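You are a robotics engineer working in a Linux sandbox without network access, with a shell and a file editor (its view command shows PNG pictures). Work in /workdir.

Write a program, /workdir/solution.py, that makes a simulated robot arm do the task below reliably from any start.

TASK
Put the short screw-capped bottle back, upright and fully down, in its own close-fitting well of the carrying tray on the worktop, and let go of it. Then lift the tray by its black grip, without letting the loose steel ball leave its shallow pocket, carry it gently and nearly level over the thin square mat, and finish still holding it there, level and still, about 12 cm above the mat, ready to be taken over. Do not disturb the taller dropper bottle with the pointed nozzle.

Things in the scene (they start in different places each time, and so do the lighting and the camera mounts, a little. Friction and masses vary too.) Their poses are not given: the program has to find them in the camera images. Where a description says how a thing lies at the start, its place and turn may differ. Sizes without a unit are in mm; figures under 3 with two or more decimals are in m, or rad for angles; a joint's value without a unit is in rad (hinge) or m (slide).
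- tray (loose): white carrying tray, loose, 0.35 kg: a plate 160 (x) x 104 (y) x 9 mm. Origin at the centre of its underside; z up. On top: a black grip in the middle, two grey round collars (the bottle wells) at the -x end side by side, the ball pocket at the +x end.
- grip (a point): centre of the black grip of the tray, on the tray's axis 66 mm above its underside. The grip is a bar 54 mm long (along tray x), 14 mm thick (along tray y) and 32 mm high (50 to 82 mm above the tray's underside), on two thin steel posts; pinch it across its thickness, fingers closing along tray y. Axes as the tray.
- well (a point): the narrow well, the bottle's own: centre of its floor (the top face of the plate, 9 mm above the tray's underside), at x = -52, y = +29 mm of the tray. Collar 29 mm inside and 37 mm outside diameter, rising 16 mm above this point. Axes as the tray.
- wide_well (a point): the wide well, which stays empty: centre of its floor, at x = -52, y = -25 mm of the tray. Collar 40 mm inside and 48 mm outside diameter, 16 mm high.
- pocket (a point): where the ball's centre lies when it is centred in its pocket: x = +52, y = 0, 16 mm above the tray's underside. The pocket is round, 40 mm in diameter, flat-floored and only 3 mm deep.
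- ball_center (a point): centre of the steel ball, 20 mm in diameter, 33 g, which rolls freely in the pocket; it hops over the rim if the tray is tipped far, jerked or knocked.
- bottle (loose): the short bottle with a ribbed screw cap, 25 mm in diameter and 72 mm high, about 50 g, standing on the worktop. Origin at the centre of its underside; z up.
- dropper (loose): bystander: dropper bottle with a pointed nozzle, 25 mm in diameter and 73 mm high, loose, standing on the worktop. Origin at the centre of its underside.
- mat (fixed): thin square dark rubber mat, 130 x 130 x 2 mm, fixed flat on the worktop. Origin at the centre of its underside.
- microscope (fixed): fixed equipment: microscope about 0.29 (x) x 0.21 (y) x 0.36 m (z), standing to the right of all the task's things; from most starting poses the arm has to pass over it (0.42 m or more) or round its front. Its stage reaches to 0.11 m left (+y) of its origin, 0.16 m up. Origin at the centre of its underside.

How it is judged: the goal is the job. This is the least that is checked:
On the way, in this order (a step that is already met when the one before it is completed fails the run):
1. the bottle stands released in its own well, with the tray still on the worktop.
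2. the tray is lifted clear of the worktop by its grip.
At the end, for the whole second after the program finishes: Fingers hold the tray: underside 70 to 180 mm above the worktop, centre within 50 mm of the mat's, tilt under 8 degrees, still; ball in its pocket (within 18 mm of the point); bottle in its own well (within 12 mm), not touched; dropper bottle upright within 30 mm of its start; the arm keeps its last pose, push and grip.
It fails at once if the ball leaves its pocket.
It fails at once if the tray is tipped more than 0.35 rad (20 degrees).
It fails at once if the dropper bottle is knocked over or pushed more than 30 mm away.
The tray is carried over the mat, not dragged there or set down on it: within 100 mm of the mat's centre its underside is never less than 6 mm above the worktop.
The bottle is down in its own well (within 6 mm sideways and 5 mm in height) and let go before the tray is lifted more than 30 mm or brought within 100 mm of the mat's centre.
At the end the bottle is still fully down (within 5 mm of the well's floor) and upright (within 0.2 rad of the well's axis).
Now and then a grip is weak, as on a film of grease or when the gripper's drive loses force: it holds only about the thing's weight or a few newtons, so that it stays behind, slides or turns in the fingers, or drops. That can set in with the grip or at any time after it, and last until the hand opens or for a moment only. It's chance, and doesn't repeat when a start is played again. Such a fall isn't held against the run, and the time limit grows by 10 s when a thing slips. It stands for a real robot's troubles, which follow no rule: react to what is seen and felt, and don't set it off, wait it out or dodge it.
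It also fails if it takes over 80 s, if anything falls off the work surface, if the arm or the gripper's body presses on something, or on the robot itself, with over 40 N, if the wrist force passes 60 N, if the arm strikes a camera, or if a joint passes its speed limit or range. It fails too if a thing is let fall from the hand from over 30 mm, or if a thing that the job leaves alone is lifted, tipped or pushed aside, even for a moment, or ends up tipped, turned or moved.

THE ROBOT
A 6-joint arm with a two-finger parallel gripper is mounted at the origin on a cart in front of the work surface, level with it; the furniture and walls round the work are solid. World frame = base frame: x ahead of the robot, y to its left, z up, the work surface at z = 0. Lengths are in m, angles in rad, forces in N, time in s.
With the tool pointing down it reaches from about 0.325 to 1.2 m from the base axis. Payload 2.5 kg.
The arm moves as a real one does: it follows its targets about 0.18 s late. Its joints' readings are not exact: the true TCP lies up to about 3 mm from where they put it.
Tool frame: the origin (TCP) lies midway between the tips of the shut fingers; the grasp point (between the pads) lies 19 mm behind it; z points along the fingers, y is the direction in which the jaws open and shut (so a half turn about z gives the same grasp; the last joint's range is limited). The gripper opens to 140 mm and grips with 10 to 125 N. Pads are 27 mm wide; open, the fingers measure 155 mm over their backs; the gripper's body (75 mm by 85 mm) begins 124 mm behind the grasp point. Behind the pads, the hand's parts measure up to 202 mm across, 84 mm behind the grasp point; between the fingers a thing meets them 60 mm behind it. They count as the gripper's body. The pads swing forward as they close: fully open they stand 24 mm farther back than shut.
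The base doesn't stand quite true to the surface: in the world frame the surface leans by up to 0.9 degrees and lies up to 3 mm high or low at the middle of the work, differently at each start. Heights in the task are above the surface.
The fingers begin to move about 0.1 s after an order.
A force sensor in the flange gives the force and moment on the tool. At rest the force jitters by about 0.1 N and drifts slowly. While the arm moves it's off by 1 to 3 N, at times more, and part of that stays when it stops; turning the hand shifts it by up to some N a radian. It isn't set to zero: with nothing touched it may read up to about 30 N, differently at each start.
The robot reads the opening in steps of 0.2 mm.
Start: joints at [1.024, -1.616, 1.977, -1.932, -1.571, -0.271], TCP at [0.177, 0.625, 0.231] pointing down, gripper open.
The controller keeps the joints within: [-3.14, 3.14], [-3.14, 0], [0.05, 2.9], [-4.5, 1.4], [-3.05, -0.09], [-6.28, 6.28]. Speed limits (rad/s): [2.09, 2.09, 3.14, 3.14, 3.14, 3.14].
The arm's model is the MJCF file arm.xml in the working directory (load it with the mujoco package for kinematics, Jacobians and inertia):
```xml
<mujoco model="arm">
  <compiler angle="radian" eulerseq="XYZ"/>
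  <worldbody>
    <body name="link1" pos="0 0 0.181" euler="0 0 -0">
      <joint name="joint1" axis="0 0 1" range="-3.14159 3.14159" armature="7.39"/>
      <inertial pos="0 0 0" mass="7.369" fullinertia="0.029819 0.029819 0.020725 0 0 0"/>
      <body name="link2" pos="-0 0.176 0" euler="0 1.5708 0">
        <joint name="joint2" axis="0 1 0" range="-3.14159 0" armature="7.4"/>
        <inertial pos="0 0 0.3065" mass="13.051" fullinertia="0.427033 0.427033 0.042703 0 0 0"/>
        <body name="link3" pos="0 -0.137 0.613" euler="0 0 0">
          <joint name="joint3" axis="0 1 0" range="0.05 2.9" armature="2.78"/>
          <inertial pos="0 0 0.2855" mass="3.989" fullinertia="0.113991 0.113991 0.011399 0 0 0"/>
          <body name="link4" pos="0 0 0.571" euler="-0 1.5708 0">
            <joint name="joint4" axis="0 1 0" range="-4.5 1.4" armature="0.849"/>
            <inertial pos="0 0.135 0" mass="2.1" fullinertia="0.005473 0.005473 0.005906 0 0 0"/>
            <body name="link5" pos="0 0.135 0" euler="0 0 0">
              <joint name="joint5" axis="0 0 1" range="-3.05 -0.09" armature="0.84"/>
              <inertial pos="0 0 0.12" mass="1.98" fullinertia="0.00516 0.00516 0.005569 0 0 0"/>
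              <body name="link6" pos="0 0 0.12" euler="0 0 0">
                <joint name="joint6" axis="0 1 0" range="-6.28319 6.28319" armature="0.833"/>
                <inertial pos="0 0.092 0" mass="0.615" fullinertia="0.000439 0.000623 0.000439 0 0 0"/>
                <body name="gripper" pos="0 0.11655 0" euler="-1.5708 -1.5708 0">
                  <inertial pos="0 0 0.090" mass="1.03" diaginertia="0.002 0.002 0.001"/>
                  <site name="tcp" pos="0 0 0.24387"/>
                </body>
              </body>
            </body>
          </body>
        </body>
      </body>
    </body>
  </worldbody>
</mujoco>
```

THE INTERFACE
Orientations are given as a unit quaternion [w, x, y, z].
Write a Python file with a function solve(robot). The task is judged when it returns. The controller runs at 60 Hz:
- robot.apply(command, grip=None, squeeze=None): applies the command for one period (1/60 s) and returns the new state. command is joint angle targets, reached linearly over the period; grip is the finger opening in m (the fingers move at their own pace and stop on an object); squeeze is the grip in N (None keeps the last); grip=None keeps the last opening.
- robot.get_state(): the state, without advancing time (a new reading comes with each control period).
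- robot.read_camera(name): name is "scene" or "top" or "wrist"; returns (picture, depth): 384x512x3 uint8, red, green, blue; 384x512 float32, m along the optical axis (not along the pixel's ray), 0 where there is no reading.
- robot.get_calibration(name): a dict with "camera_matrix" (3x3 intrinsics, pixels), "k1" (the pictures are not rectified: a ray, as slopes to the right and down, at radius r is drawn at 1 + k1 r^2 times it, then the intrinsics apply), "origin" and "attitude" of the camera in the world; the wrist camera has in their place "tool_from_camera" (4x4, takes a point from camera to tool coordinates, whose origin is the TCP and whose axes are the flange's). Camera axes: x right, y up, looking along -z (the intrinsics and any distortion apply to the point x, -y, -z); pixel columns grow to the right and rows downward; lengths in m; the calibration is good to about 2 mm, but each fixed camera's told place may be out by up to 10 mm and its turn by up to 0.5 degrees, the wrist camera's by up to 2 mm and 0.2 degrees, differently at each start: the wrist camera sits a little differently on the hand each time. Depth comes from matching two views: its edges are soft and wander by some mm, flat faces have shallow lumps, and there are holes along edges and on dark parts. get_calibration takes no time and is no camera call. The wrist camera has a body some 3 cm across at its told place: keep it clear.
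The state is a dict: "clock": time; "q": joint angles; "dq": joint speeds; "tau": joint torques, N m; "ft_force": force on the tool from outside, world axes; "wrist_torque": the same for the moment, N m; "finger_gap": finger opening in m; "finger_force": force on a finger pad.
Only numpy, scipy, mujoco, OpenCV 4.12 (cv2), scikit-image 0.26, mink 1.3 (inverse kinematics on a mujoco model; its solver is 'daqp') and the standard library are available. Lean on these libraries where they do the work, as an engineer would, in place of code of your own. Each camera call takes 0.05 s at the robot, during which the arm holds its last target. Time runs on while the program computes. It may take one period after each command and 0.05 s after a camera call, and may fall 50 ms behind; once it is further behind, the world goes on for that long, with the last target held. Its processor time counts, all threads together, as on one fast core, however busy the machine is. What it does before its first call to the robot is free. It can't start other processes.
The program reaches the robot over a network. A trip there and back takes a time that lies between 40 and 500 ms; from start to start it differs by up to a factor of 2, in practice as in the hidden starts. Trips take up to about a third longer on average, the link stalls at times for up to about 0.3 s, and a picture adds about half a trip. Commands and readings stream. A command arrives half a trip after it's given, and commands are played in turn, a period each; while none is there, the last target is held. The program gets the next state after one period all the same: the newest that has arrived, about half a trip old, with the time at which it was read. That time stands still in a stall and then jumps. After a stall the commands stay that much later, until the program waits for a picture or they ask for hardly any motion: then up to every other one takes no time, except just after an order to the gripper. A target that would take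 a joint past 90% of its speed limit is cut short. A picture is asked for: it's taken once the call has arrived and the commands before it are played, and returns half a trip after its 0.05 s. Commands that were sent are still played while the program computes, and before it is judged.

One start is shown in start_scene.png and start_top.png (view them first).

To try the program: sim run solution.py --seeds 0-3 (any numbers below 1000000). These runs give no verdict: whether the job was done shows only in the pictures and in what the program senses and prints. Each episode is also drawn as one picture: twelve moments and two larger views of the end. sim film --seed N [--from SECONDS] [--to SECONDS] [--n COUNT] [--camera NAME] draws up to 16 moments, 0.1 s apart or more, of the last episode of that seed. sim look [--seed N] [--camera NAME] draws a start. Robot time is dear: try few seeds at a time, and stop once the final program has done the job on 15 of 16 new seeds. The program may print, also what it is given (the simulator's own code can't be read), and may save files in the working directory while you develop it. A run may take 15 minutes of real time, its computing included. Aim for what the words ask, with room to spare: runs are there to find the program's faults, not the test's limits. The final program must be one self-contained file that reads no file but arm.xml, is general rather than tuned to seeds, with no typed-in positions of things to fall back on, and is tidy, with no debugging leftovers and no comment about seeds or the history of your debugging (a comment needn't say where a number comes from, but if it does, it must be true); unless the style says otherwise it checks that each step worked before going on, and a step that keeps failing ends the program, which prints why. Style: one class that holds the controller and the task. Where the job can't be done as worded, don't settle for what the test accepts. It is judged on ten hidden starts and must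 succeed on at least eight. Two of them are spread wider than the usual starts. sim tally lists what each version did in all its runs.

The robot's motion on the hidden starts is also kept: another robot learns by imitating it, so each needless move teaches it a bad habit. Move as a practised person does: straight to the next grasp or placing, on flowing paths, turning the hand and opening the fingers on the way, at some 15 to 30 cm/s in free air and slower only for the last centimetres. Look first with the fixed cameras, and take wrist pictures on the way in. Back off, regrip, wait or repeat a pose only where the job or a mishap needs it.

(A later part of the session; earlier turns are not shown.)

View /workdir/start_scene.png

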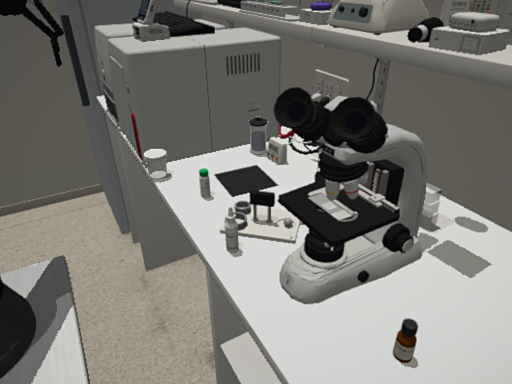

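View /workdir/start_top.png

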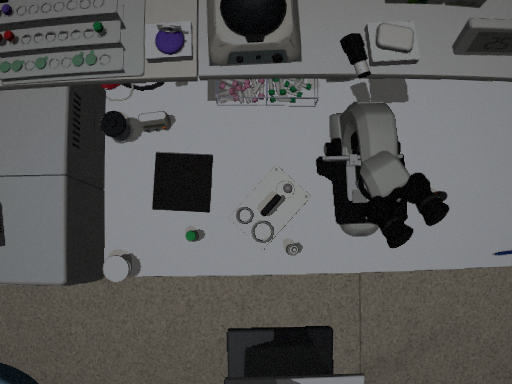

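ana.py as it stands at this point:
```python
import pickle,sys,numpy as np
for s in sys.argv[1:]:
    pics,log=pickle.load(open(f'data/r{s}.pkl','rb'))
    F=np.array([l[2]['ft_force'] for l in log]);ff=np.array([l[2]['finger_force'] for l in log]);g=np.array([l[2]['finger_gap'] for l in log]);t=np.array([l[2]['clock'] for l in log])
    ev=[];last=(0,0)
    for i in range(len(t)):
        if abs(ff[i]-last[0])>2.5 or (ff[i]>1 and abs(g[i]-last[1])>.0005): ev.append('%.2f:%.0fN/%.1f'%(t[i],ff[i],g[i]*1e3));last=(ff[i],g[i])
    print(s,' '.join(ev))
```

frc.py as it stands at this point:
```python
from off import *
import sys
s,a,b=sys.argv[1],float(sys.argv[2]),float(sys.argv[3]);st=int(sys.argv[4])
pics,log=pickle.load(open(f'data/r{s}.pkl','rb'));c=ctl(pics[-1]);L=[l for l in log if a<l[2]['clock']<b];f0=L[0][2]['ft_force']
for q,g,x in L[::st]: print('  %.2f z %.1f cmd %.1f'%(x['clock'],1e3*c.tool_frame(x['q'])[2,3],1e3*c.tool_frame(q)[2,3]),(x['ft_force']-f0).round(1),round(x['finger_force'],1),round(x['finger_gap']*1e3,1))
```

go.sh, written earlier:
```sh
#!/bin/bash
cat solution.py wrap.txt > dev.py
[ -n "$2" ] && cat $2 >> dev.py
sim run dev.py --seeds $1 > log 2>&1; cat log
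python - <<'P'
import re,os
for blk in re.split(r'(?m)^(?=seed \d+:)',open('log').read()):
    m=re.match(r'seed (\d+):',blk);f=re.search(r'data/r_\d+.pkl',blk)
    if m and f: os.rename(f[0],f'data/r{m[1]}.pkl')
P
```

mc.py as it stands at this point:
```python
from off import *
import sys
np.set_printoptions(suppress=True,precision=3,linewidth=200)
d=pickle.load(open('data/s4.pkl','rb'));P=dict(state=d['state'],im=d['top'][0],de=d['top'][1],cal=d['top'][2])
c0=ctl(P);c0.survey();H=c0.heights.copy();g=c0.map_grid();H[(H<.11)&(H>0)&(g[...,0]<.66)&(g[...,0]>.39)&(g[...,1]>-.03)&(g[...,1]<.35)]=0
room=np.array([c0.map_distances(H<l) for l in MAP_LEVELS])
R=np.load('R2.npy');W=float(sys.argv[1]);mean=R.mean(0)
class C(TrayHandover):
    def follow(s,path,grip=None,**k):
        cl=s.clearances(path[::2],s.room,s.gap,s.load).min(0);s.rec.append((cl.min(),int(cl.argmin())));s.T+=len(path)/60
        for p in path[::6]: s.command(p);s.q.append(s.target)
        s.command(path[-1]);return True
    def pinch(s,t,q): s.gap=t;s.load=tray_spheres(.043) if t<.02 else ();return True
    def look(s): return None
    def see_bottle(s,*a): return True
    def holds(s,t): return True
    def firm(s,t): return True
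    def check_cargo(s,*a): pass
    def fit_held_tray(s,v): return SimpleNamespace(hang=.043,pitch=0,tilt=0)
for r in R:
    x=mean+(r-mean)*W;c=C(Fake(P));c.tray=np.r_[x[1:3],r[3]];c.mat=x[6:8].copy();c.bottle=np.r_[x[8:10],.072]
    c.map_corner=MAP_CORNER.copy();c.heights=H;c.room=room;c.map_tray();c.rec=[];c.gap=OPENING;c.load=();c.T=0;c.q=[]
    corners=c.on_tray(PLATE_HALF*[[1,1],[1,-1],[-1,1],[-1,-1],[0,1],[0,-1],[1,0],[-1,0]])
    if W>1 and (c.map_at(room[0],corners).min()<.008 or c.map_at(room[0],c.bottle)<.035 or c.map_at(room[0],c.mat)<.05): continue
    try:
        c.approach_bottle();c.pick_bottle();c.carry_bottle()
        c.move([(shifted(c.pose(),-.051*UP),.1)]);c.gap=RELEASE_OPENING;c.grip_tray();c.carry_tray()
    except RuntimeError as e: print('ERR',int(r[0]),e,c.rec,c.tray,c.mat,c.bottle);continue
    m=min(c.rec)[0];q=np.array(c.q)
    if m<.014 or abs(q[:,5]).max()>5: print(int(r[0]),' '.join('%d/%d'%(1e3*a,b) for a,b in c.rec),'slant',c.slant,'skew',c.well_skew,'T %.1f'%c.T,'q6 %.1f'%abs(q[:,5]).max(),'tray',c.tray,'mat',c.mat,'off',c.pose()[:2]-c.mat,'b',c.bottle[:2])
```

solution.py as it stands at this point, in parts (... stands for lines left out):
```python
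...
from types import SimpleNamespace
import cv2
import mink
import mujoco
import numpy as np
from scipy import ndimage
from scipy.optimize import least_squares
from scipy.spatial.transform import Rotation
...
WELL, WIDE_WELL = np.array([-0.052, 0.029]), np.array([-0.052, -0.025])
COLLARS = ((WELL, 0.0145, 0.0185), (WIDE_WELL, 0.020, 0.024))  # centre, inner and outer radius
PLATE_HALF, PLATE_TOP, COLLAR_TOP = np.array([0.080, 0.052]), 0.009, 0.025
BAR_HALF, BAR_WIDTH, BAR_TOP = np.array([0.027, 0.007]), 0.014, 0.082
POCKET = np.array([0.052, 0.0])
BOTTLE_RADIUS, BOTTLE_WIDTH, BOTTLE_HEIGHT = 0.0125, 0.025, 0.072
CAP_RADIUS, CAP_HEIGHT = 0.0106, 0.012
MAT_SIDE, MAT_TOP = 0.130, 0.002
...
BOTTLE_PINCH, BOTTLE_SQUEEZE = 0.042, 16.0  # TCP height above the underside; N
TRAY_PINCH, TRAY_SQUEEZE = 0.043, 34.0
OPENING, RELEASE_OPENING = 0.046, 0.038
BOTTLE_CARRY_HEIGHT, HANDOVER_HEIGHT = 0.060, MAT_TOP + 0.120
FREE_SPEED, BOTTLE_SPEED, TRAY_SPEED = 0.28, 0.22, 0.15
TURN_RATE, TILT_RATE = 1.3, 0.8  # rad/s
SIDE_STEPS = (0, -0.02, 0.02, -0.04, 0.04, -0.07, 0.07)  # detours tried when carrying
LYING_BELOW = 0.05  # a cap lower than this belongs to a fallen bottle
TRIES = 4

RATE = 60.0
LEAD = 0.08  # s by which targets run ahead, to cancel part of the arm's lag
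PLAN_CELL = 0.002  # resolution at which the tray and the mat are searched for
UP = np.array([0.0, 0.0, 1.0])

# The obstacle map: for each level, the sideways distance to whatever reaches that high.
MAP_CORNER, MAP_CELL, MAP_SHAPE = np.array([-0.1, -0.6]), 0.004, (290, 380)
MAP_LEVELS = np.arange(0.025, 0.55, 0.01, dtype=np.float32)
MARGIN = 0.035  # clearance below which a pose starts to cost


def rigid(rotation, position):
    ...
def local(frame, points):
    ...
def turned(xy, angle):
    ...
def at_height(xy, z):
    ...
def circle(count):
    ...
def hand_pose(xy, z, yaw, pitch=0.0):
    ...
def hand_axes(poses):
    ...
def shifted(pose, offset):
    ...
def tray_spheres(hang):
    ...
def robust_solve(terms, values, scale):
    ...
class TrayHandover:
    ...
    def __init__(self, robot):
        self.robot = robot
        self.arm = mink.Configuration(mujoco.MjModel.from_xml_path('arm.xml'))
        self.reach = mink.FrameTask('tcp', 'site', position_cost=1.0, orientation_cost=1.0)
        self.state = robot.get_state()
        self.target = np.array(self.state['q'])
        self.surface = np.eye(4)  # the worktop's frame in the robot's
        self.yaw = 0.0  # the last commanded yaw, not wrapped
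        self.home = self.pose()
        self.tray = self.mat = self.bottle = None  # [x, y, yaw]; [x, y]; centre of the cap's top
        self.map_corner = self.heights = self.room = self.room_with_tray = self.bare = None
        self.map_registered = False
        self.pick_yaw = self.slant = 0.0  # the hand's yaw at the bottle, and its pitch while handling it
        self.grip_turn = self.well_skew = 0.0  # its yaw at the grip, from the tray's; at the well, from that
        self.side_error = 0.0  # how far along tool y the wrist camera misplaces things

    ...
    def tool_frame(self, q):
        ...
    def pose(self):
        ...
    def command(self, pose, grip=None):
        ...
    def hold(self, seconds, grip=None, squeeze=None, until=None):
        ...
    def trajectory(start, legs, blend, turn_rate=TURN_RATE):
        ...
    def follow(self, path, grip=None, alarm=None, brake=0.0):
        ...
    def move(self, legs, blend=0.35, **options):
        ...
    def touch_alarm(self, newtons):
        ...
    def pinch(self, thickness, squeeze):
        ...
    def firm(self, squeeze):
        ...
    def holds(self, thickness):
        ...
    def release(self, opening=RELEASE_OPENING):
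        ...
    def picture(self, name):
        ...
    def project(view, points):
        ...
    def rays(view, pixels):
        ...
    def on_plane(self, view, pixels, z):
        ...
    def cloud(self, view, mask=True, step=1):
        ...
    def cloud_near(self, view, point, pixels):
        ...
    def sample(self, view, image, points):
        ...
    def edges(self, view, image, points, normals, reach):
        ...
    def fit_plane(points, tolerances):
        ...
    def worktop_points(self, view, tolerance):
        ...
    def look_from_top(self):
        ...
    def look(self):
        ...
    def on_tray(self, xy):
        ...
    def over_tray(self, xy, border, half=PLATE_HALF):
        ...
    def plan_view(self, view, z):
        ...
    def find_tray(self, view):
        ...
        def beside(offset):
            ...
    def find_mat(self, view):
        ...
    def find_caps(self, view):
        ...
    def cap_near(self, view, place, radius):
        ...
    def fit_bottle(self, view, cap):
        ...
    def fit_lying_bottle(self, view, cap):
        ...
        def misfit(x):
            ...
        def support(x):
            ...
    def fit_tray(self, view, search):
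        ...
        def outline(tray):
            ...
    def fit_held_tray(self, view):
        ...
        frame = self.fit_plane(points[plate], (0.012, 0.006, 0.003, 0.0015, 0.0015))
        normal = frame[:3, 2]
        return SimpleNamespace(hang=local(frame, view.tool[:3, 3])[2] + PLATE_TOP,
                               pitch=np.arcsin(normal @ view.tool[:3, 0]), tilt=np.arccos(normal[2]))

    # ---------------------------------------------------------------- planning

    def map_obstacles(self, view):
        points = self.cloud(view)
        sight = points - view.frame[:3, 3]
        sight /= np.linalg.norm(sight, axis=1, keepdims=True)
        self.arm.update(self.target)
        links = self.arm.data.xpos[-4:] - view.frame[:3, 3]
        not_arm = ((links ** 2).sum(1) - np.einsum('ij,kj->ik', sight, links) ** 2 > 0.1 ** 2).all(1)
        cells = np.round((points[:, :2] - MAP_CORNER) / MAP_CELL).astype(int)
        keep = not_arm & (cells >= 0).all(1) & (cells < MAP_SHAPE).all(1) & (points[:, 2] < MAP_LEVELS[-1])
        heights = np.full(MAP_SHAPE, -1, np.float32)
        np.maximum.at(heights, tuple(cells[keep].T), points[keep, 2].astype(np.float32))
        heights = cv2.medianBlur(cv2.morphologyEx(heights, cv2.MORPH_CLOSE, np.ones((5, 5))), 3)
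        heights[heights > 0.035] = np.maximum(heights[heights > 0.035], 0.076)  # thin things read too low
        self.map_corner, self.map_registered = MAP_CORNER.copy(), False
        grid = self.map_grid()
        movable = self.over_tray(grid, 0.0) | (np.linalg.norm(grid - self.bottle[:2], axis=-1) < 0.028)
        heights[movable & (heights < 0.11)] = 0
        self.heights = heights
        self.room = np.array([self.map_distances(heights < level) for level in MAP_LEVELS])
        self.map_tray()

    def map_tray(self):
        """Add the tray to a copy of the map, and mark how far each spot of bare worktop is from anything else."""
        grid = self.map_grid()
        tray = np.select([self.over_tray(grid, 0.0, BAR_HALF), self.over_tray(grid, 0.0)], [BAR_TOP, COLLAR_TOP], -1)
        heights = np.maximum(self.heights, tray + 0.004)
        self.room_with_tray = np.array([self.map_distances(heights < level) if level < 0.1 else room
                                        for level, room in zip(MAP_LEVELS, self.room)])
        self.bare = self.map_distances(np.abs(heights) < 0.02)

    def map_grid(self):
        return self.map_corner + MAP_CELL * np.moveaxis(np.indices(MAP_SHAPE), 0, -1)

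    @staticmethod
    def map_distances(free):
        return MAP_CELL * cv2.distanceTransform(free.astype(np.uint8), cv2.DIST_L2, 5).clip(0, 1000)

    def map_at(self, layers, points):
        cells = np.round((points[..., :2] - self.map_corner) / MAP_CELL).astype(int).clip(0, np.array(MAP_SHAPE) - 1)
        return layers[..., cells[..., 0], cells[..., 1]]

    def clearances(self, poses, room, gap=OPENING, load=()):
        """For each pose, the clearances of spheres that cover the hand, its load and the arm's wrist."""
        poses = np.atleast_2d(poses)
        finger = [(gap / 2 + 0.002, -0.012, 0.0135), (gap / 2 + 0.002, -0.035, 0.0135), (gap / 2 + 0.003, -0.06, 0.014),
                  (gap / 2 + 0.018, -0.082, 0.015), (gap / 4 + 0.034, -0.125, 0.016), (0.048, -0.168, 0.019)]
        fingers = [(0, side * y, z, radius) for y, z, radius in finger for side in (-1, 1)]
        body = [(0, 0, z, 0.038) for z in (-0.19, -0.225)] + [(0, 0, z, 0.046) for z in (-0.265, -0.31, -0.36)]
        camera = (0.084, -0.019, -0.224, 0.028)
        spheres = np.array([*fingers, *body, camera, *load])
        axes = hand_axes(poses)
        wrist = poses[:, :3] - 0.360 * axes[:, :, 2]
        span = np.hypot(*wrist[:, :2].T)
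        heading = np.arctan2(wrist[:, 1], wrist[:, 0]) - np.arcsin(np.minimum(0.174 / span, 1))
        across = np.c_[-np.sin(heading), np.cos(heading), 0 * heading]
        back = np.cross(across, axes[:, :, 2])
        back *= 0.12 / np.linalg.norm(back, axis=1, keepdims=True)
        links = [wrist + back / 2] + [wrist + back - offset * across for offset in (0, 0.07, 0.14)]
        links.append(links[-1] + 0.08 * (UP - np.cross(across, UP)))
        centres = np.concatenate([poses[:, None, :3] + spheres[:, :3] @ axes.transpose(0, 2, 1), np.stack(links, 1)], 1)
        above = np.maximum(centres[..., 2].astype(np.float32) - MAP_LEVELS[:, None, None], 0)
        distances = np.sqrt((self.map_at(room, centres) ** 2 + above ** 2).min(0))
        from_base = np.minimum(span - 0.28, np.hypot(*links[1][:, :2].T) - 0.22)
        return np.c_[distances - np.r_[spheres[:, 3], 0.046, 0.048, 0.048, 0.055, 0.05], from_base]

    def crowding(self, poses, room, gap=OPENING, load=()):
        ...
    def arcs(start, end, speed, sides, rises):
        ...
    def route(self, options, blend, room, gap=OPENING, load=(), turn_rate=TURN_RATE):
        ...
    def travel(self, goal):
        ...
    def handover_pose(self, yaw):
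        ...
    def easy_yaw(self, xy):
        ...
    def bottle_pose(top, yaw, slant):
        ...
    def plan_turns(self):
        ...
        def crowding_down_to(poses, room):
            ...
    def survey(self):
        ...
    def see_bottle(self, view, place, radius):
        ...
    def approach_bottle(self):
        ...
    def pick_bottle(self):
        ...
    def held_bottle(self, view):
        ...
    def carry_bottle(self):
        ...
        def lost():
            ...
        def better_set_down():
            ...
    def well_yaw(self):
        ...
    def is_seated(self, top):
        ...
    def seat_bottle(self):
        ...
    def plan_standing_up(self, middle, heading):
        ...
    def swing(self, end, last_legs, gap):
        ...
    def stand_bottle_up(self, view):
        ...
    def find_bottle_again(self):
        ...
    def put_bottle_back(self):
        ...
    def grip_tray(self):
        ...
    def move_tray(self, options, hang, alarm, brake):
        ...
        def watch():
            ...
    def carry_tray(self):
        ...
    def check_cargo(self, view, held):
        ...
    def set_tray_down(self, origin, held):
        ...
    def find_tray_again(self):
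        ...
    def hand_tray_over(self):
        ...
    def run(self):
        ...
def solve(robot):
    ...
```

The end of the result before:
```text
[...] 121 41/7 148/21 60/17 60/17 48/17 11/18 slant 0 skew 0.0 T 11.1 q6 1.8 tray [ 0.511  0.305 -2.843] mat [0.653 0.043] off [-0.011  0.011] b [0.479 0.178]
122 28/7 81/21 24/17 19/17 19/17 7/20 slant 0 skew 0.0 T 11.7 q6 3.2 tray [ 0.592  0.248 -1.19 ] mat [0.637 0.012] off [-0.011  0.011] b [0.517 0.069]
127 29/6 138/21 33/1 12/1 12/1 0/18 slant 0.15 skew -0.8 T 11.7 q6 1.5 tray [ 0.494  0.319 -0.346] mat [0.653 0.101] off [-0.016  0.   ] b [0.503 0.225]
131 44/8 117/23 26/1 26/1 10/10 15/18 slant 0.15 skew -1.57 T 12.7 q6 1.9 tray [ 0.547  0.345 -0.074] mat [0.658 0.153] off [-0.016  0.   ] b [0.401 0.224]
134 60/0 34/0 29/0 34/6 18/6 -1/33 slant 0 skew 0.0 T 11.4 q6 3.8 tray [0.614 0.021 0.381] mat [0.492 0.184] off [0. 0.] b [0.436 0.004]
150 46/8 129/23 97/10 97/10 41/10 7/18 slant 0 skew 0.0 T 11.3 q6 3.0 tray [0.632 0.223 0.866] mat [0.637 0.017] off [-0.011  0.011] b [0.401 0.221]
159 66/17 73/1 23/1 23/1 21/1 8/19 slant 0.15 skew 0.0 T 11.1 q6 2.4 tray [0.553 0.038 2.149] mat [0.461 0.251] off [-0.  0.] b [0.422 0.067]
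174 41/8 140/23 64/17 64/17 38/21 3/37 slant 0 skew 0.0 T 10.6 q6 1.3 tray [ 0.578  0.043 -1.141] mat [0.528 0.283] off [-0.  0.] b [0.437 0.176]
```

```bash
cd /workdir; python - <<'E'
s=open('solution.py').read()
def rep(a,b):
    global s
    assert s.count(a)==1,a
    s=s.replace(a,b)
def between(a,b,new):
    global s
    i=s.index(a);j=s.index(b,i);s=s[:i]+new+s[j:]
between("    def map_obstacles(","    def map_grid(",'''    def map_obstacles(self, view):
        """Map all but the arm, the tray and the bottle: space below a surface is solid unless seen to be empty."""
        points = self.cloud(view)
        sight = points - view.frame[:3, 3]
        sight /= np.linalg.norm(sight, axis=1, keepdims=True)
        self.arm.update(self.target)
        links = self.arm.data.xpos[-4:] - view.frame[:3, 3]
        not_arm = ((links ** 2).sum(1) - np.einsum('ij,kj->ik', sight, links) ** 2 > 0.1 ** 2).all(1)
        cells = np.round((points[:, :2] - MAP_CORNER) / MAP_CELL).astype(int)
        keep = not_arm & (cells >= 0).all(1) & (cells < MAP_SHAPE).all(1) & (points[:, 2] < MAP_LEVELS[-1])
        cells, z = tuple(cells[keep].T), points[keep, 2].astype(np.float32)
        heights, floors = np.full(MAP_SHAPE, -1, np.float32), np.ones(MAP_SHAPE, np.float32)
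        np.maximum.at(heights, cells, z)
        np.minimum.at(floors, cells, z)
        heights = cv2.medianBlur(cv2.morphologyEx(heights, cv2.MORPH_CLOSE, np.ones((5, 5))), 3)
        heights[heights > 0.035] = np.maximum(heights[heights > 0.035], 0.076)  # thin things read too low

        self.map_corner, self.map_registered = MAP_CORNER.copy(), False
        grid = self.map_grid()
        movable = self.over_tray(grid, 0.0) | (np.linalg.norm(grid - self.bottle[:2], axis=-1) < 0.028)
        heights[movable & (heights < 0.11)] = 0
        self.heights, self.solid = heights, heights >= MAP_LEVELS[:, None, None]

        overhangs = (heights > 0.2) & (cv2.erode(floors, np.ones((3, 3))) < 0.1)
        if overhangs.any():
            columns = np.array([at_height(grid[overhangs], level) for level in MAP_LEVELS])
            nearest = cv2.erode(cv2.medianBlur(view.depth, 3), np.ones((3, 3)))
            self.solid[:, overhangs] &= self.sample(view, nearest, columns) < 0.03 - local(view.frame, columns)[..., 2]
        self.room = np.array([self.map_distances(~layer) for layer in self.solid])
        self.map_tray()

    def map_tray(self):
        """Add the tray to a copy of the map, and mark how far each spot of bare worktop is from anything else."""
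        grid = self.map_grid()
        tray = np.select([self.over_tray(grid, 0.0, BAR_HALF), self.over_tray(grid, 0.0)], [BAR_TOP, COLLAR_TOP], -1)
        self.room_with_tray = np.array([self.map_distances(~layer & (tray + 0.004 < level)) if level < 0.09 else room
                                        for level, layer, room in zip(MAP_LEVELS, self.solid, self.room)])
        self.bare = self.map_distances((np.abs(self.heights) < 0.02) & (tray < 0))

''')
rep("self.heights = self.room =","self.heights = self.solid = self.room =")
rep("above = np.maximum(centres[..., 2].astype(np.float32) - MAP_LEVELS[:, None, None], 0)","above = np.maximum(centres[..., 2].astype(np.float32), MAP_LEVELS[0]) - MAP_LEVELS[:, None, None]")
rep("# The obstacle map: for each level, the sideways distance to whatever reaches that high.","# The obstacle map: for each level, the sideways distance to whatever is solid at that height.")
open('solution.py','w').write(s)
m=open('mc.py').read()
m=m.replace("d=pickle.load(open('data/s4.pkl','rb'));P=dict(state=d['state'],im=d['top'][0],de=d['top'][1],cal=d['top'][2])","P=dict(pickle.load(open('data/r12.pkl','rb'))[0][0]);P['ctl']={}")
m=m.replace("H[(H<.11)&(H>0)&(g[...,0]<.66)&(g[...,0]>.39)&(g[...,1]>-.03)&(g[...,1]<.35)]=0","M=(H<.11)&(H>0)&(g[...,0]<.66)&(g[...,0]>.39)&(g[...,1]>-.03)&(g[...,1]<.35);H[M]=0;S=c0.solid&~M")
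m=m.replace("room=np.array([c0.map_distances(H<l) for l in MAP_LEVELS])","room=np.array([c0.map_distances(~l) for l in S])\ncv2.imwrite('pics/m.png',cv2.resize(np.vstack([np.vstack([S[::-1,:,j]*255,np.full((2,290),128)]) for j in (130,160,180,220,245)]+[np.vstack([S[::-1,i,30:320]*255,np.full((2,290),128)]) for i in (150,170,180)]).astype(np.uint8),None,fx=3,fy=3,interpolation=0))").replace("c.room=room;","c.room=room;c.solid=S;")
open('mc.py','w').write(m)
E
python mc.py 1; echo; python mc.py 1.25
```

View /workdir/pics/m.png

```text
106 41/9 59/1 33/11 29/11 1/11 1/11 slant 0 skew 0.0 T 10.9 q6 1.9 tray [0.669 0.113 1.648] mat [0.603 0.305] off [0. 0.] b [0.534 0.034]
107 27/8 84/17 53/11 53/11 53/11 11/30 slant 0 skew 0.0 T 11.7 q6 2.8 tray [ 0.524  0.295 -2.052] mat [0.615 0.001] off [0.    0.032] b [0.514 0.096]
109 39/9 108/21 32/11 29/11 29/11 3/20 slant 0 skew 0.0 T 10.9 q6 2.3 tray [0.643 0.135 2.138] mat [0.491 0.297] off [-0. -0.] b [0.488 0.08 ]
114 34/9 123/17 89/14 89/14 56/14 6/20 slant 0 skew 0.0 T 10.8 q6 2.8 tray [ 0.636  0.09  -0.514] mat [0.495 0.345] off [ 0.    -0.016] b [0.517 0.23 ]
115 69/9 96/1 49/1 40/7 35/7 11/20 slant 0 skew 0.0 T 10.8 q6 1.7 tray [0.583 0.062 1.424] mat [0.503 0.297] off [0. 0.] b [0.448 0.047]
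117 23/8 23/8 25/10 27/10 27/10 13/18 slant 0.15 skew 0.0 T 12.8 q6 2.6 tray [ 0.632  0.216 -2.513] mat [0.531 0.033] off [0. 0.] b [ 0.44  -0.052]
123 45/8 87/21 45/6 31/21 31/21 7/36 slant 0.15 skew -0.4 T 11.5 q6 2.6 tray [ 0.622  0.06  -2.412] mat [0.539 0.301] off [ 0. -0.] b [0.553 0.149]
128 58/8 108/23 61/6 45/8 26/21 7/33 slant 0 skew 0.0 T 10.8 q6 2.8 tray [0.62  0.039 0.381] mat [0.607 0.193] off [0. 0.] b [0.426 0.089]
132 45/9 88/23 37/12 37/12 9/11 12/11 slant 0.15 skew 1.57 T 11.7 q6 3.0 tray [ 0.661  0.132 -1.686] mat [0.535 0.197] off [ 0. -0.] b [0.426 0.121]
141 48/9 72/0 65/6 48/21 30/21 3/18 slant 0 skew 0.0 T 10.5 q6 3.4 tray [0.646 0.035 0.038] mat [0.607 0.193] off [ 0. -0.] b [0.477 0.031]
144 46/1 33/7 42/7 60/21 28/17 13/38 slant 0 skew 0.0 T 10.5 q6 1.1 tray [0.629 0.083 0.651] mat [0.539 0.229] off [0. 0.] b [0.471 0.005]
152 40/9 68/1 14/1 14/1 15/1 -1/19 slant 0.15 skew 0.0 T 10.8 q6 1.7 tray [0.642 0.041 1.46 ] mat [0.531 0.221] off [0. 0.] b [0.521 0.038]
156 30/6 118/21 25/10 21/10 21/10 4/36 slant 0 skew -0.4 T 11.2 q6 2.2 tray [ 0.619  0.059 -1.951] mat [0.607 0.305] off [0. 0.] b [0.526 0.159]
157 37/9 149/21 24/1 24/1 22/1 3/19 slant 0.15 skew 0.0 T 10.5 q6 1.8 tray [0.604 0.049 1.534] mat [0.571 0.233] off [0. 0.] b [0.474 0.13 ]
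161 48/9 85/21 36/11 27/21 4/11 4/11 slant 0 skew 0.0 T 11.2 q6 1.8 tray [0.671 0.073 1.571] mat [0.539 0.301] off [0. 0.] b [0.555 0.118]
162 55/9 132/23 11/11 11/11 10/11 11/23 slant 0 skew 0.0 T 11.0 q6 2.0 tray [ 0.656  0.147 -1.308] mat [0.483 0.165] off [0. 0.] b [0.453 0.083]
166 45/9 96/0 96/6 64/21 27/21 11/21 slant 0 skew 0.0 T 10.5 q6 2.9 tray [ 0.622  0.039 -0.464] mat [0.543 0.197] off [-0. -0.] b [0.484 0.054]
170 70/17 114/23 40/17 40/17 40/17 11/38 slant 0 skew 0.0 T 10.5 q6 1.2 tray [ 0.615  0.069 -1.156] mat [0.487 0.189] off [ 0. -0.] b [0.431 0.106]
178 30/9 106/21 55/6 40/21 12/6 0/30 slant 0 skew 0.0 T 10.4 q6 3.4 tray [ 0.636  0.016 -0.037] mat [0.563 0.193] off [ 0. -0.] b [0.494 0.094]

117 27/1 27/1 29/0 25/1 24/1 1/18 slant 0.15 skew -0.4 T 12.7 q6 3.8 tray [ 0.642  0.223 -2.513] mat [ 0.52  -0.002] off [-0.     0.016] b [ 0.431 -0.087]
129 40/0 40/0 32/14 31/14 31/14 11/20 slant 0 skew 0.0 T 11.3 q6 2.9 tray [0.636 0.209 2.575] mat [0.475 0.348] off [ 0.    -0.016] b [ 0.524 -0.002]
134 64/11 49/7 56/1 41/9 19/7 1/23 slant 0 skew 0.0 T 10.6 q6 0.8 tray [0.613 0.028 0.381] mat [0.495 0.183] off [0. 0.] b [0.437 0.007]
136 62/9 97/23 61/11 61/11 17/11 11/38 slant 0 skew 0.0 T 11.7 q6 3.0 tray [0.531 0.341 2.915] mat [0.63  0.093] off [0. 0.] b [0.417 0.068]
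138 51/9 126/21 50/11 50/11 40/17 9/11 slant 0 skew 0.0 T 10.9 q6 1.9 tray [0.632 0.294 2.018] mat [0.68  0.058] off [-0.016 -0.   ] b [0.496 0.148]
145 74/17 87/23 37/10 37/10 37/10 11/29 slant 0 skew 0.0 T 11.5 q6 1.1 tray [ 0.502  0.275 -0.785] mat [0.59  0.013] off [-0.     0.016] b [0.406 0.101]
150 32/8 129/23 113/10 112/10 61/10 13/18 slant 0 skew 0.0 T 11.1 q6 3.0 tray [0.631 0.221 0.866] mat [0.635 0.023] off [0.    0.016] b [0.403 0.216]
153 75/17 80/23 44/17 44/17 35/10 7/18 slant 0 skew 0.0 T 11.5 q6 0.7 tray [0.549 0.331 2.678] mat [0.61  0.058] off [-0.  0.] b [0.403 0.092]
159 78/7 96/23 26/1 25/6 22/6 11/19 slant 0 skew 0.0 T 10.9 q6 2.5 tray [0.554 0.044 2.149] mat [0.465 0.248] off [ 0. -0.] b [0.424 0.068]
163 45/17 75/17 38/11 38/11 36/11 10/20 slant 0 skew 0.0 T 10.8 q6 2.3 tray [0.645 0.264 2.085] mat [0.515 0.073] off [0. 0.] b [0.544 0.245]
174 48/8 141/23 76/17 76/17 36/21 11/37 slant 0 skew 0.0 T 10.5 q6 1.3 tray [ 0.579  0.048 -1.141] mat [0.53  0.278] off [-0. -0.] b [0.439 0.173]
```

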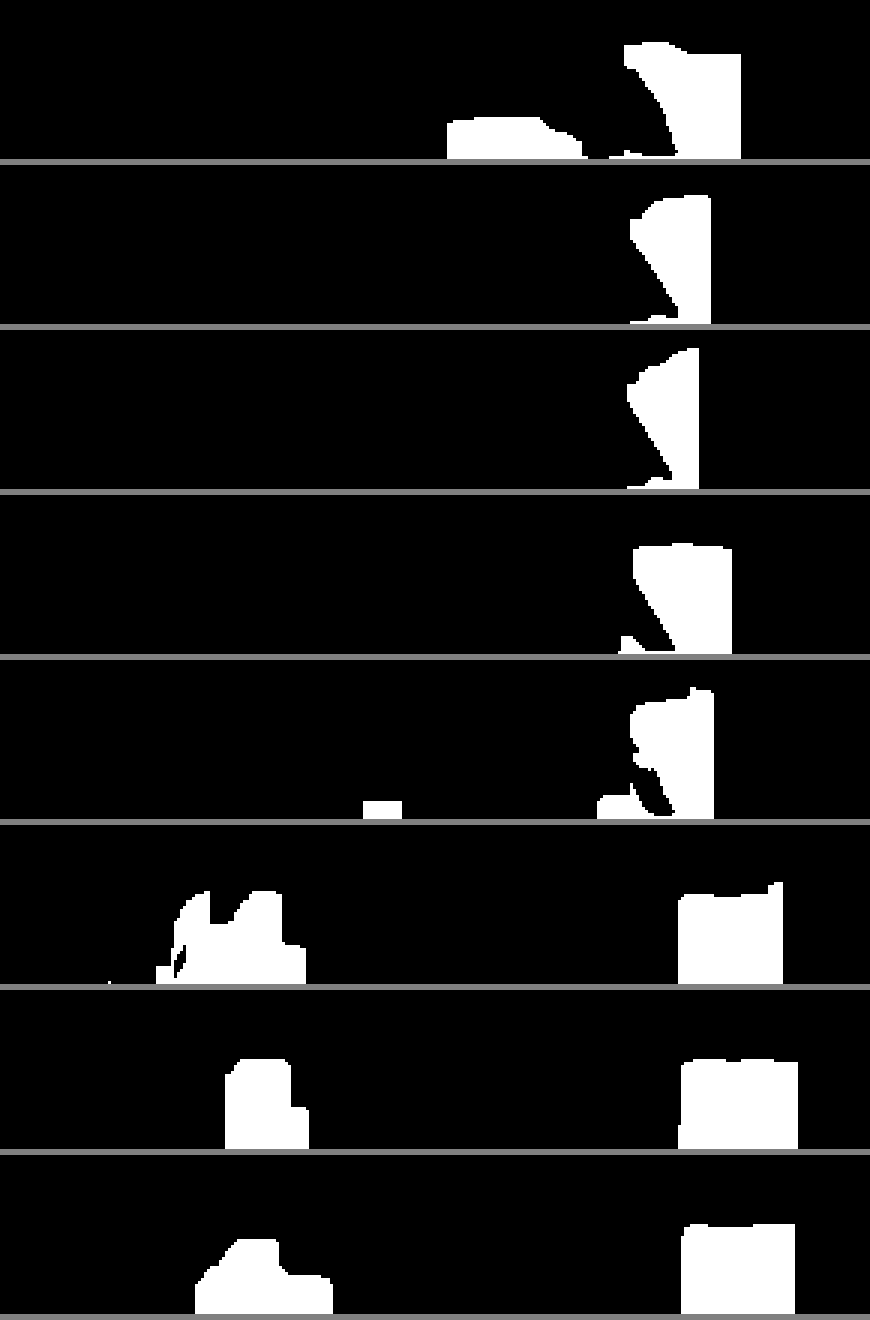

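```bash
cd /workdir; sim run --help | head -3; ./go.sh 177,107,132,104,178; python ana.py 177 107 132 104 178
```

```text
usage: sim run [-h] [--seeds SEEDS] [--film] program

positional arguments:
seed 177: ran (16.13 s, 0.3 s of it while the program computed)
  peaks (forces smoothed over 0.04 s; joint_speed as a share of its limit): {'wrist_N': 11.71, 'joint_speed': 0.29}
  printed:
      0.14 survey (array([ 0.6226,  0.0263, -3.1046]), array([0.6156, 0.2912]), array([ 0.4699, -0.0036,  0.072 ]))
      0.14 plan_turns [-2.451  -3.1046  0.      0.      0.    ]
      0.14 route ('clear', 0.058, 0, 'T', 3.5, 'zmax', 0.231)
      4.11 fit_bottle (array([0.4576, 0.0013, 0.073 ]), 0.023, 'tool', array([0.0181, 0.012 , 0.0563]))
      5.53 pinch (True, 0.0232)
      5.53 route ('clear', 0.012, 18, 'T', 2.0, 'zmax', 0.153)
      7.78 fit_bottle (array([0.6631, 0.0049, 0.1322]), -0.008, 'tool', array([ 0.0001,  0.0011, -0.0306]))
      7.78 fit_tray (True, array([ 0.6145,  0.0304, -3.1232]), 'well', array([0.667 , 0.0024]))
      9.19 fit_bottle (array([0.6676, 0.0023, 0.0823]), -0.004, 'tool', array([ 0.0001,  0.0011, -0.0309]))
      11.32 pinch (True, 0.0132)
      11.32 route ('clear', 0.024, 27, 'T', 3.2, 'zmax', 0.165)
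      14.79 fit_held_tray (array([0.0431, 0.003 , 0.0029]), 'off mat', array([ 0.0001, -0.0003]))
    The bottle is in its well and the tray is held over the mat.
    end 14.7917 data/r_215086747584.pkl
seed 107: ran (18.42 s, 0.31 s of it while the program computed)
  peaks (forces smoothed over 0.04 s; joint_speed as a share of its limit): {'wrist_N': 5.62, 'joint_speed': 0.29}
  printed:
      0.14 survey (array([ 0.5238,  0.2798, -2.0344]), array([ 0.6168, -0.0146]), array([0.5141, 0.0802, 0.072 ]))
      0.14 plan_turns [-1.7652 -2.0344  0.      0.      0.    ]
      0.14 route ('clear', 0.051, 8, 'T', 2.9, 'zmax', 0.231)
      3.60 fit_bottle (array([0.5119, 0.0877, 0.0726]), 0.016, 'tool', array([0.0048, 0.003 , 0.0563]))
      4.98 pinch (True, 0.0231)
      4.98 route ('clear', 0.022, 18, 'T', 2.1, 'zmax', 0.106)
      5.52 follow False
    The grip on the bottle has given way.
    The bottle is neither in the hand nor in its well; looking for it.
      6.43 fit_bottle (array([0.5112, 0.0879, 0.0724]), 0.002, 'tool', array([-0.0002,  0.0007, -0.0304]))
      6.64 fit_bottle (array([0.5112, 0.0879, 0.0725]), 0.004, 'tool', array([-0.0001,  0.0007, -0.0305]))
      7.42 pinch (True, 0.0231)
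      7.42 route ('clear', 0.022, 18, 'T', 2.1, 'zmax', 0.106)
      9.74 fit_bottle (array([0.57  , 0.3208, 0.1318]), 0.009, 'tool', array([-0.    ,  0.0009, -0.0299]))
      9.74 fit_tray (True, array([ 0.5236,  0.2913, -2.0293]), 'well', array([0.5726, 0.3251]))
      11.15 fit_bottle (array([0.5725, 0.3251, 0.082 ]), 0.002, 'tool', array([-0.    ,  0.0009, -0.0299]))
      13.28 pinch (True, 0.013)
      13.28 route ('clear', 0.009, 27, 'T', 3.6, 'zmax', 0.165)
      17.08 fit_held_tray (array([0.0431, 0.0022, 0.0036]), 'off mat', array([-0.0004,  0.0161]))
    The bottle is in its well and the tray is held over the mat.
    end 17.0833 data/r_215093807321.pkl
seed 132: ran (18.35 s, 0.46 s of it while the program computed)
  peaks (forces smoothed over 0.04 s; joint_speed as a share of its limit): {'wrist_N': 12.44, 'joint_speed': 0.44}
  printed:
      0.15 survey (array([ 0.6647,  0.1164, -1.6815]), array([0.5395, 0.1808]), array([0.4324, 0.1043, 0.072 ]))
      0.15 plan_turns [ 2.5057  4.6017  6.2832 -1.57    0.15  ]
      0.15 route ('clear', 0.044, 7, 'T', 2.7, 'zmax', 0.231)
      3.55 fit_bottle (array([0.4228, 0.1114, 0.0723]), -0.004, 'tool', array([0.0317, 0.0002, 0.0489]))
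      4.95 pinch (True, 0.0231)
      4.95 route ('clear', 0.018, 18, 'T', 2.3, 'zmax', 0.129)
      5.42 follow False
    The grip on the bottle has given way.
    The bottle is neither in the hand nor in its well; looking for it.
      6.26 fit_bottle (array([0.4261, 0.1099, 0.0725]), 0.016, 'tool', array([-0.005 ,  0.0009, -0.03  ]))
      6.48 fit_bottle (array([0.4262, 0.1099, 0.0724]), 0.006, 'tool', array([-0.0052,  0.0009, -0.0299]))
      7.28 pinch (True, 0.0231)
      7.28 route ('clear', 0.022, 18, 'T', 2.4, 'zmax', 0.106)
      9.88 fit_bottle (array([0.6897, 0.1733, 0.1308]), -0.002, 'tool', array([-0.0015,  0.0012, -0.0301]))
      9.88 fit_tray (True, array([ 0.6582,  0.1222, -1.6724]), 'well', array([0.6923, 0.171 ]))
      11.28 fit_bottle (array([0.6923, 0.171 , 0.0818]), -0.002, 'tool', array([-0.0015,  0.0012, -0.03  ]))
      14.27 pinch (True, 0.013)
      14.27 route ('clear', 0.011, 18, 'T', 2.5, 'zmax', 0.165)
      17.00 fit_held_tray (array([0.0429, 0.0068, 0.0029]), 'off mat', array([-0.0002,  0.0007]))
    The bottle is in its well and the tray is held over the mat.
    end 17.0 data/r_215103397991.pkl
seed 104: ran (17.5 s, 0.29 s of it while the program computed)
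  peaks (forces smoothed over 0.04 s; joint_speed as a share of its limit): {'wrist_N': 4.66, 'joint_speed': 0.46}
  printed:
      0.16 survey (array([ 0.5483,  0.3129, -0.4475]), array([0.5523, 0.0822]), array([ 0.4372, -0.0597,  0.072 ]))
      0.16 plan_turns [-0.3103 -0.4475  0.     -0.8     0.    ]
      0.16 route ('clear', 0.04, 11, 'T', 3.2, 'zmax', 0.231)
      3.90 fit_bottle (array([ 0.4438, -0.0629,  0.0721]), -0.002, 'tool', array([0.0204, 0.0015, 0.0565]))
      5.32 pinch (True, 0.0231)
      5.32 route ('clear', 0.02, 18, 'T', 3.0, 'zmax', 0.106)
      8.57 fit_bottle (array([0.5203, 0.3573, 0.1327]), 0.019, 'tool', array([ 0.0005,  0.0002, -0.0304]))
      8.57 fit_tray (True, array([ 0.557 ,  0.3092, -0.4763]), 'well', array([0.5241, 0.3588]))
      10.03 fit_bottle (array([0.5241, 0.3588, 0.082 ]), 0.017, 'tool', array([ 0.0004,  0.0001, -0.0304]))
      12.44 pinch (True, 0.013)
      12.44 route ('clear', 0.026, 18, 'T', 3.5, 'zmax', 0.165)
      16.15 fit_held_tray (array([0.0428, 0.0013, 0.0026]), 'off mat', array([-0.    ,  0.0002]))
    The bottle is in its well and the tray is held over the mat.
    end 16.15 data/r_215089187686.pkl
seed 178: ran (14.39 s, 0.28 s of it while the program computed)
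  peaks (forces smoothed over 0.04 s; joint_speed as a share of its limit): {'wrist_N': 5.71, 'joint_speed': 0.43}
  printed:
      0.12 survey (array([ 0.6287,  0.0131, -0.0357]), array([0.5538, 0.1909]), array([0.4866, 0.0894, 0.072 ]))
      0.12 plan_turns [2.4506 3.1059 3.1416 0.     0.    ]
      0.12 route ('clear', 0.047, 7, 'T', 2.9, 'zmax', 0.231)
      3.49 fit_bottle (array([0.4932, 0.0873, 0.0726]), -0.025, 'tool', array([0.0059, 0.0029, 0.0565]))
      4.88 pinch (True, 0.0231)
      4.88 route ('clear', 0.024, 18, 'T', 1.4, 'zmax', 0.105)
      6.51 fit_bottle (array([0.5837, 0.0418, 0.1314]), 0.01, 'tool', array([ 0.0006, -0.0002, -0.0297]))
      6.51 fit_tray (True, array([ 0.6368,  0.0092, -0.0334]), 'well', array([0.5858, 0.0399]))
      7.91 fit_bottle (array([0.5858, 0.0399, 0.0819]), 0.011, 'tool', array([ 0.0006, -0.0002, -0.0298]))
      10.03 pinch (True, 0.013)
      10.03 route ('clear', -0.005, 27, 'T', 2.8, 'zmax', 0.165)
      13.05 fit_held_tray (array([0.0428, 0.0004, 0.0027]), 'off mat', array([-0.0001, -0.0002]))
    The bottle is in its well and the tray is held over the mat.
    end 13.05 data/r_215110663411.pkl
seed 104 drawn, picture: /workdir/pics/film_38_104.png
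seed 107 drawn, picture: /workdir/pics/film_38_107.png
seed 132 drawn, picture: /workdir/pics/film_38_132.png
seed 177 drawn, picture: /workdir/pics/film_38_177.png
seed 178 drawn, picture: /workdir/pics/film_38_178.png
5 run
177 5.51:5N/23.9 5.53:17N/23.2 9.39:0N/25.5 11.29:3N/13.9 11.31:24N/13.4 11.32:33N/13.2
107 4.97:5N/23.9 4.98:17N/23.1 5.30:12N/23.4 6.18:1N/24.3 7.41:5N/23.9 7.42:17N/23.1 11.35:0N/25.3 13.25:6N/13.9 13.27:23N/13.4 13.28:34N/13.0
132 4.93:5N/23.9 4.95:17N/23.1 5.20:13N/23.4 5.21:7N/23.8 5.23:4N/24.1 5.47:1N/24.3 5.58:5N/22.0 5.63:2N/22.2 5.75:11N/23.8 5.77:0N/24.6 7.28:17N/23.1 11.48:6N/23.9 11.50:0N/27.1 14.17:2N/18.0 14.20:1N/15.8 14.22:1N/14.8 14.23:3N/13.9 14.25:23N/13.4 14.27:33N/13.0
104 5.30:5N/23.9 5.32:17N/23.1 10.24:5N/23.9 10.26:0N/27.1 12.39:1N/14.8 12.41:3N/13.9 12.43:23N/13.4 12.44:34N/13.0
178 4.86:5N/23.9 4.88:17N/23.1 8.11:0N/25.3 9.99:3N/13.9 10.01:24N/13.4 10.03:33N/13.0
```

```bash
cd /workdir; python frc.py 177 8.3 9.6 4; python frc.py 132 5.0 6.0 3; python frc.py 132 14.0 14.9 3; python frc.py 107 5.1 6.2 3; python -c "
import cv2,numpy as np
cv2.imwrite('pics/m.png',np.vstack([np.hstack([cv2.resize(cv2.imread(f'pics/film_38_{s}.png')[675:],None,fx=.75,fy=.75) for s in p]) for p in ((177,107),(132,104),(178,178))]))"
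```

View /workdir/pics/m.png

```text
  8.31 z 82.5 cmd 67.1 [0. 0. 0.] 16.2 23.2
  8.38 z 77.2 cmd 64.5 [-0.1 -0.1  0.2] 16.2 23.2
  8.44 z 73.1 cmd 61.9 [-0.5 -0.2  0.9] 16.2 23.2
  8.51 z 70.0 cmd 59.2 [ 0.2 -0.   1.1] 16.2 23.2
  8.57 z 67.2 cmd 56.5 [-0.8 -0.1  1.2] 16.2 23.2
  8.64 z 64.5 cmd 53.9 [-0.1 -0.9  1.2] 16.2 23.2
  8.71 z 61.8 cmd 51.5 [-0.1 -0.2  0.9] 16.2 23.2
  8.78 z 59.1 cmd 50.3 [-0.2 -0.2  0.2] 16.2 23.2
  8.84 z 56.4 cmd 50.3 [ 0.1 -0.3  0.8] 16.2 23.2
  8.91 z 54.0 cmd 50.6 [ 0.2 -0.5  0.4] 16.2 23.2
  8.97 z 52.1 cmd 50.7 [-0.8 -0.3  0.1] 16.2 23.2
  9.22 z 51.4 cmd 50.7 [-2.8  0.5 12.4] 17.1 23.2
  9.29 z 51.4 cmd 50.7 [-2.8  0.6 12.6] 17.1 23.2
  9.36 z 51.4 cmd 50.7 [-2.8  0.7 13.2] 17.1 23.2
  9.43 z 51.1 cmd 50.7 [-1.   0.1  1.5] 0.0 33.1
  9.49 z 50.8 cmd 52.1 [-0.4  0.   1.4] 0.0 38.0
  9.56 z 50.7 cmd 57.5 [-0.7 -0.1  1.5] 0.0 38.0
  5.02 z 42.1 cmd 42.2 [0. 0. 0.] 16.5 23.1
  5.07 z 42.1 cmd 43.1 [-0.3 -0.1  0. ] 16.5 23.1
  5.12 z 42.1 cmd 45.1 [-0.1 -0.3 -0.1] 16.5 23.1
  5.16 z 42.1 cmd 48.4 [ 0.2 -0.3 -1.6] 16.4 23.1
  5.21 z 42.1 cmd 52.7 [-0.1  0.3 -3.2] 7.5 23.8
  5.27 z 42.7 cmd 57.3 [-0.3  0.5 -2.7] 2.1 24.1
  5.32 z 43.8 cmd 60.7 [ 0.6  0.7 -3.1] 1.7 24.3
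  5.37 z 45.9 cmd 62.6 [ 0.6  0.7 -2.9] 1.5 24.3
  5.42 z 48.8 cmd 63.1 [-0.3  0.2 -2.1] 1.3 24.3
  5.47 z 52.3 cmd 61.9 [ 0.  -1.4 -1.9] 1.0 24.3
  5.52 z 55.8 cmd 56.8 [ 0.5 -0.3 -1.6] 0.7 24.1
  5.57 z 58.6 cmd 49.2 [ 0.1  0.4 -1.7] 0.5 23.1
  5.62 z 60.4 cmd 42.7 [-0.4  0.2 -1.1] 2.3 22.2
  5.67 z 60.7 cmd 39.4 [ 0.3 -0.  -0.4] 1.8 22.2
  5.72 z 58.8 cmd 39.9 [ 0.6 -0.5  0.5] 1.7 22.4
  5.77 z 55.3 cmd 41.4 [ 0.9 -0.5 -0.6] 0.2 24.6
  5.82 z 50.1 cmd 41.7 [ 0.8 -0.8 -1.9] 0.6 24.3
  5.87 z 45.9 cmd 41.7 [ 0.5  0.5 -3.1] 1.0 24.3
  5.92 z 43.4 cmd 41.7 [ 0.5 -0.4 -3.3] 1.1 24.3
  5.97 z 42.3 cmd 41.7 [ 0.7  0.1 -2.1] 1.1 24.3
  14.02 z 43.2 cmd 43.0 [0. 0. 0.] 0.0 38.0
  14.07 z 43.1 cmd 43.0 [ 0.1 -0.   0.5] 0.0 34.0
  14.11 z 43.1 cmd 43.0 [ 0.1 -0.1  0.3] 0.0 23.9
  14.17 z 43.0 cmd 43.0 [-4.2  0.5  4.4] 2.2 18.0
  14.22 z 43.0 cmd 43.0 [-2.2  0.2  2.1] 1.0 14.8
  14.27 z 43.1 cmd 43.0 [-2.2  0.4  3.4] 33.4 13.0
  14.32 z 43.1 cmd 43.0 [-1.2  0.2  3.2] 33.5 13.0
  14.37 z 43.1 cmd 43.1 [-1.2  0.5  3.1] 33.5 13.0
  14.42 z 43.1 cmd 43.5 [-1.   0.2  2.7] 33.5 13.0
  14.47 z 43.1 cmd 44.2 [-0.8  0.4  3.1] 33.5 13.0
  14.52 z 43.1 cmd 45.4 [-0.5  0.1  1.5] 33.4 13.0
  14.57 z 43.1 cmd 47.2 [ 0.8  0.1 -1.1] 33.1 13.0
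  14.62 z 43.2 cmd 49.6 [ 0.5  0.3 -3.6] 33.0 13.0
  14.67 z 43.4 cmd 52.7 [-0.2 -0.3 -4.7] 33.0 13.0
  14.72 z 44.1 cmd 56.3 [-0.3 -0.3 -5.1] 33.0 13.0
  14.77 z 45.3 cmd 60.5 [-0.4  0.1 -5.4] 33.0 13.0
  14.82 z 47.0 cmd 65.1 [ 0.3  0.1 -5.1] 33.0 13.0
  14.87 z 49.3 cmd 70.0 [ 0.4  0.3 -4.3] 33.0 13.0
  5.12 z 42.2 cmd 43.8 [0. 0. 0.] 16.6 23.1
  5.17 z 42.2 cmd 46.2 [ 0.6 -0.2 -1.6] 16.5 23.1
  5.22 z 42.2 cmd 49.9 [ 0.7 -0.1 -1.9] 16.4 23.1
  5.27 z 42.4 cmd 54.5 [ 0.7 -0.  -2.1] 16.4 23.1
  5.32 z 43.1 cmd 59.7 [-0.1 -0.6 -2.9] 11.5 23.4
  5.37 z 44.5 cmd 64.5 [ 1.2 -0.4 -3. ] 10.5 23.6
  5.42 z 46.9 cmd 67.8 [ 1.  -0.1 -3.3] 10.3 23.6
  5.47 z 50.2 cmd 69.7 [ 0.3 -0.1 -3.2] 10.3 23.6
  5.52 z 54.2 cmd 70.1 [ 1.  -1.6 -2.4] 10.3 23.6
  5.57 z 58.5 cmd 69.0 [-0.1 -0.9 -1.7] 10.3 23.6
  5.62 z 62.3 cmd 63.9 [ 0.  -0.7 -1.9] 10.3 23.6
  5.67 z 65.4 cmd 56.3 [ 0.3 -1.  -2.2] 10.3 23.6
  5.72 z 67.3 cmd 49.5 [ 0.9 -1.  -1.2] 10.3 23.6
  5.77 z 67.7 cmd 43.6 [ 1.  -1.  -0.5] 10.3 23.6
  5.82 z 65.8 cmd 39.5 [ 0.9 -1.3 -1.2] 10.3 23.6
  5.87 z 61.7 cmd 39.5 [ 0.4 -0.1 -2. ] 10.3 23.6
  5.92 z 56.6 cmd 41.1 [ 2.5 -0.  -2.7] 10.3 23.6
  5.97 z 51.2 cmd 41.5 [ 1.8  0.3 -3.4] 10.3 23.6
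  6.02 z 46.5 cmd 41.5 [ 1.5 -0.3 -2.9] 10.3 23.6
  6.07 z 43.7 cmd 41.5 [ 0.5 -0.2 -3.4] 10.3 23.6
  6.12 z 42.4 cmd 41.5 [ 0.6 -0.2 -2.6] 10.3 23.6
  6.17 z 41.9 cmd 41.5 [ 0.8 -0.6 -1.1] 10.3 23.6
```

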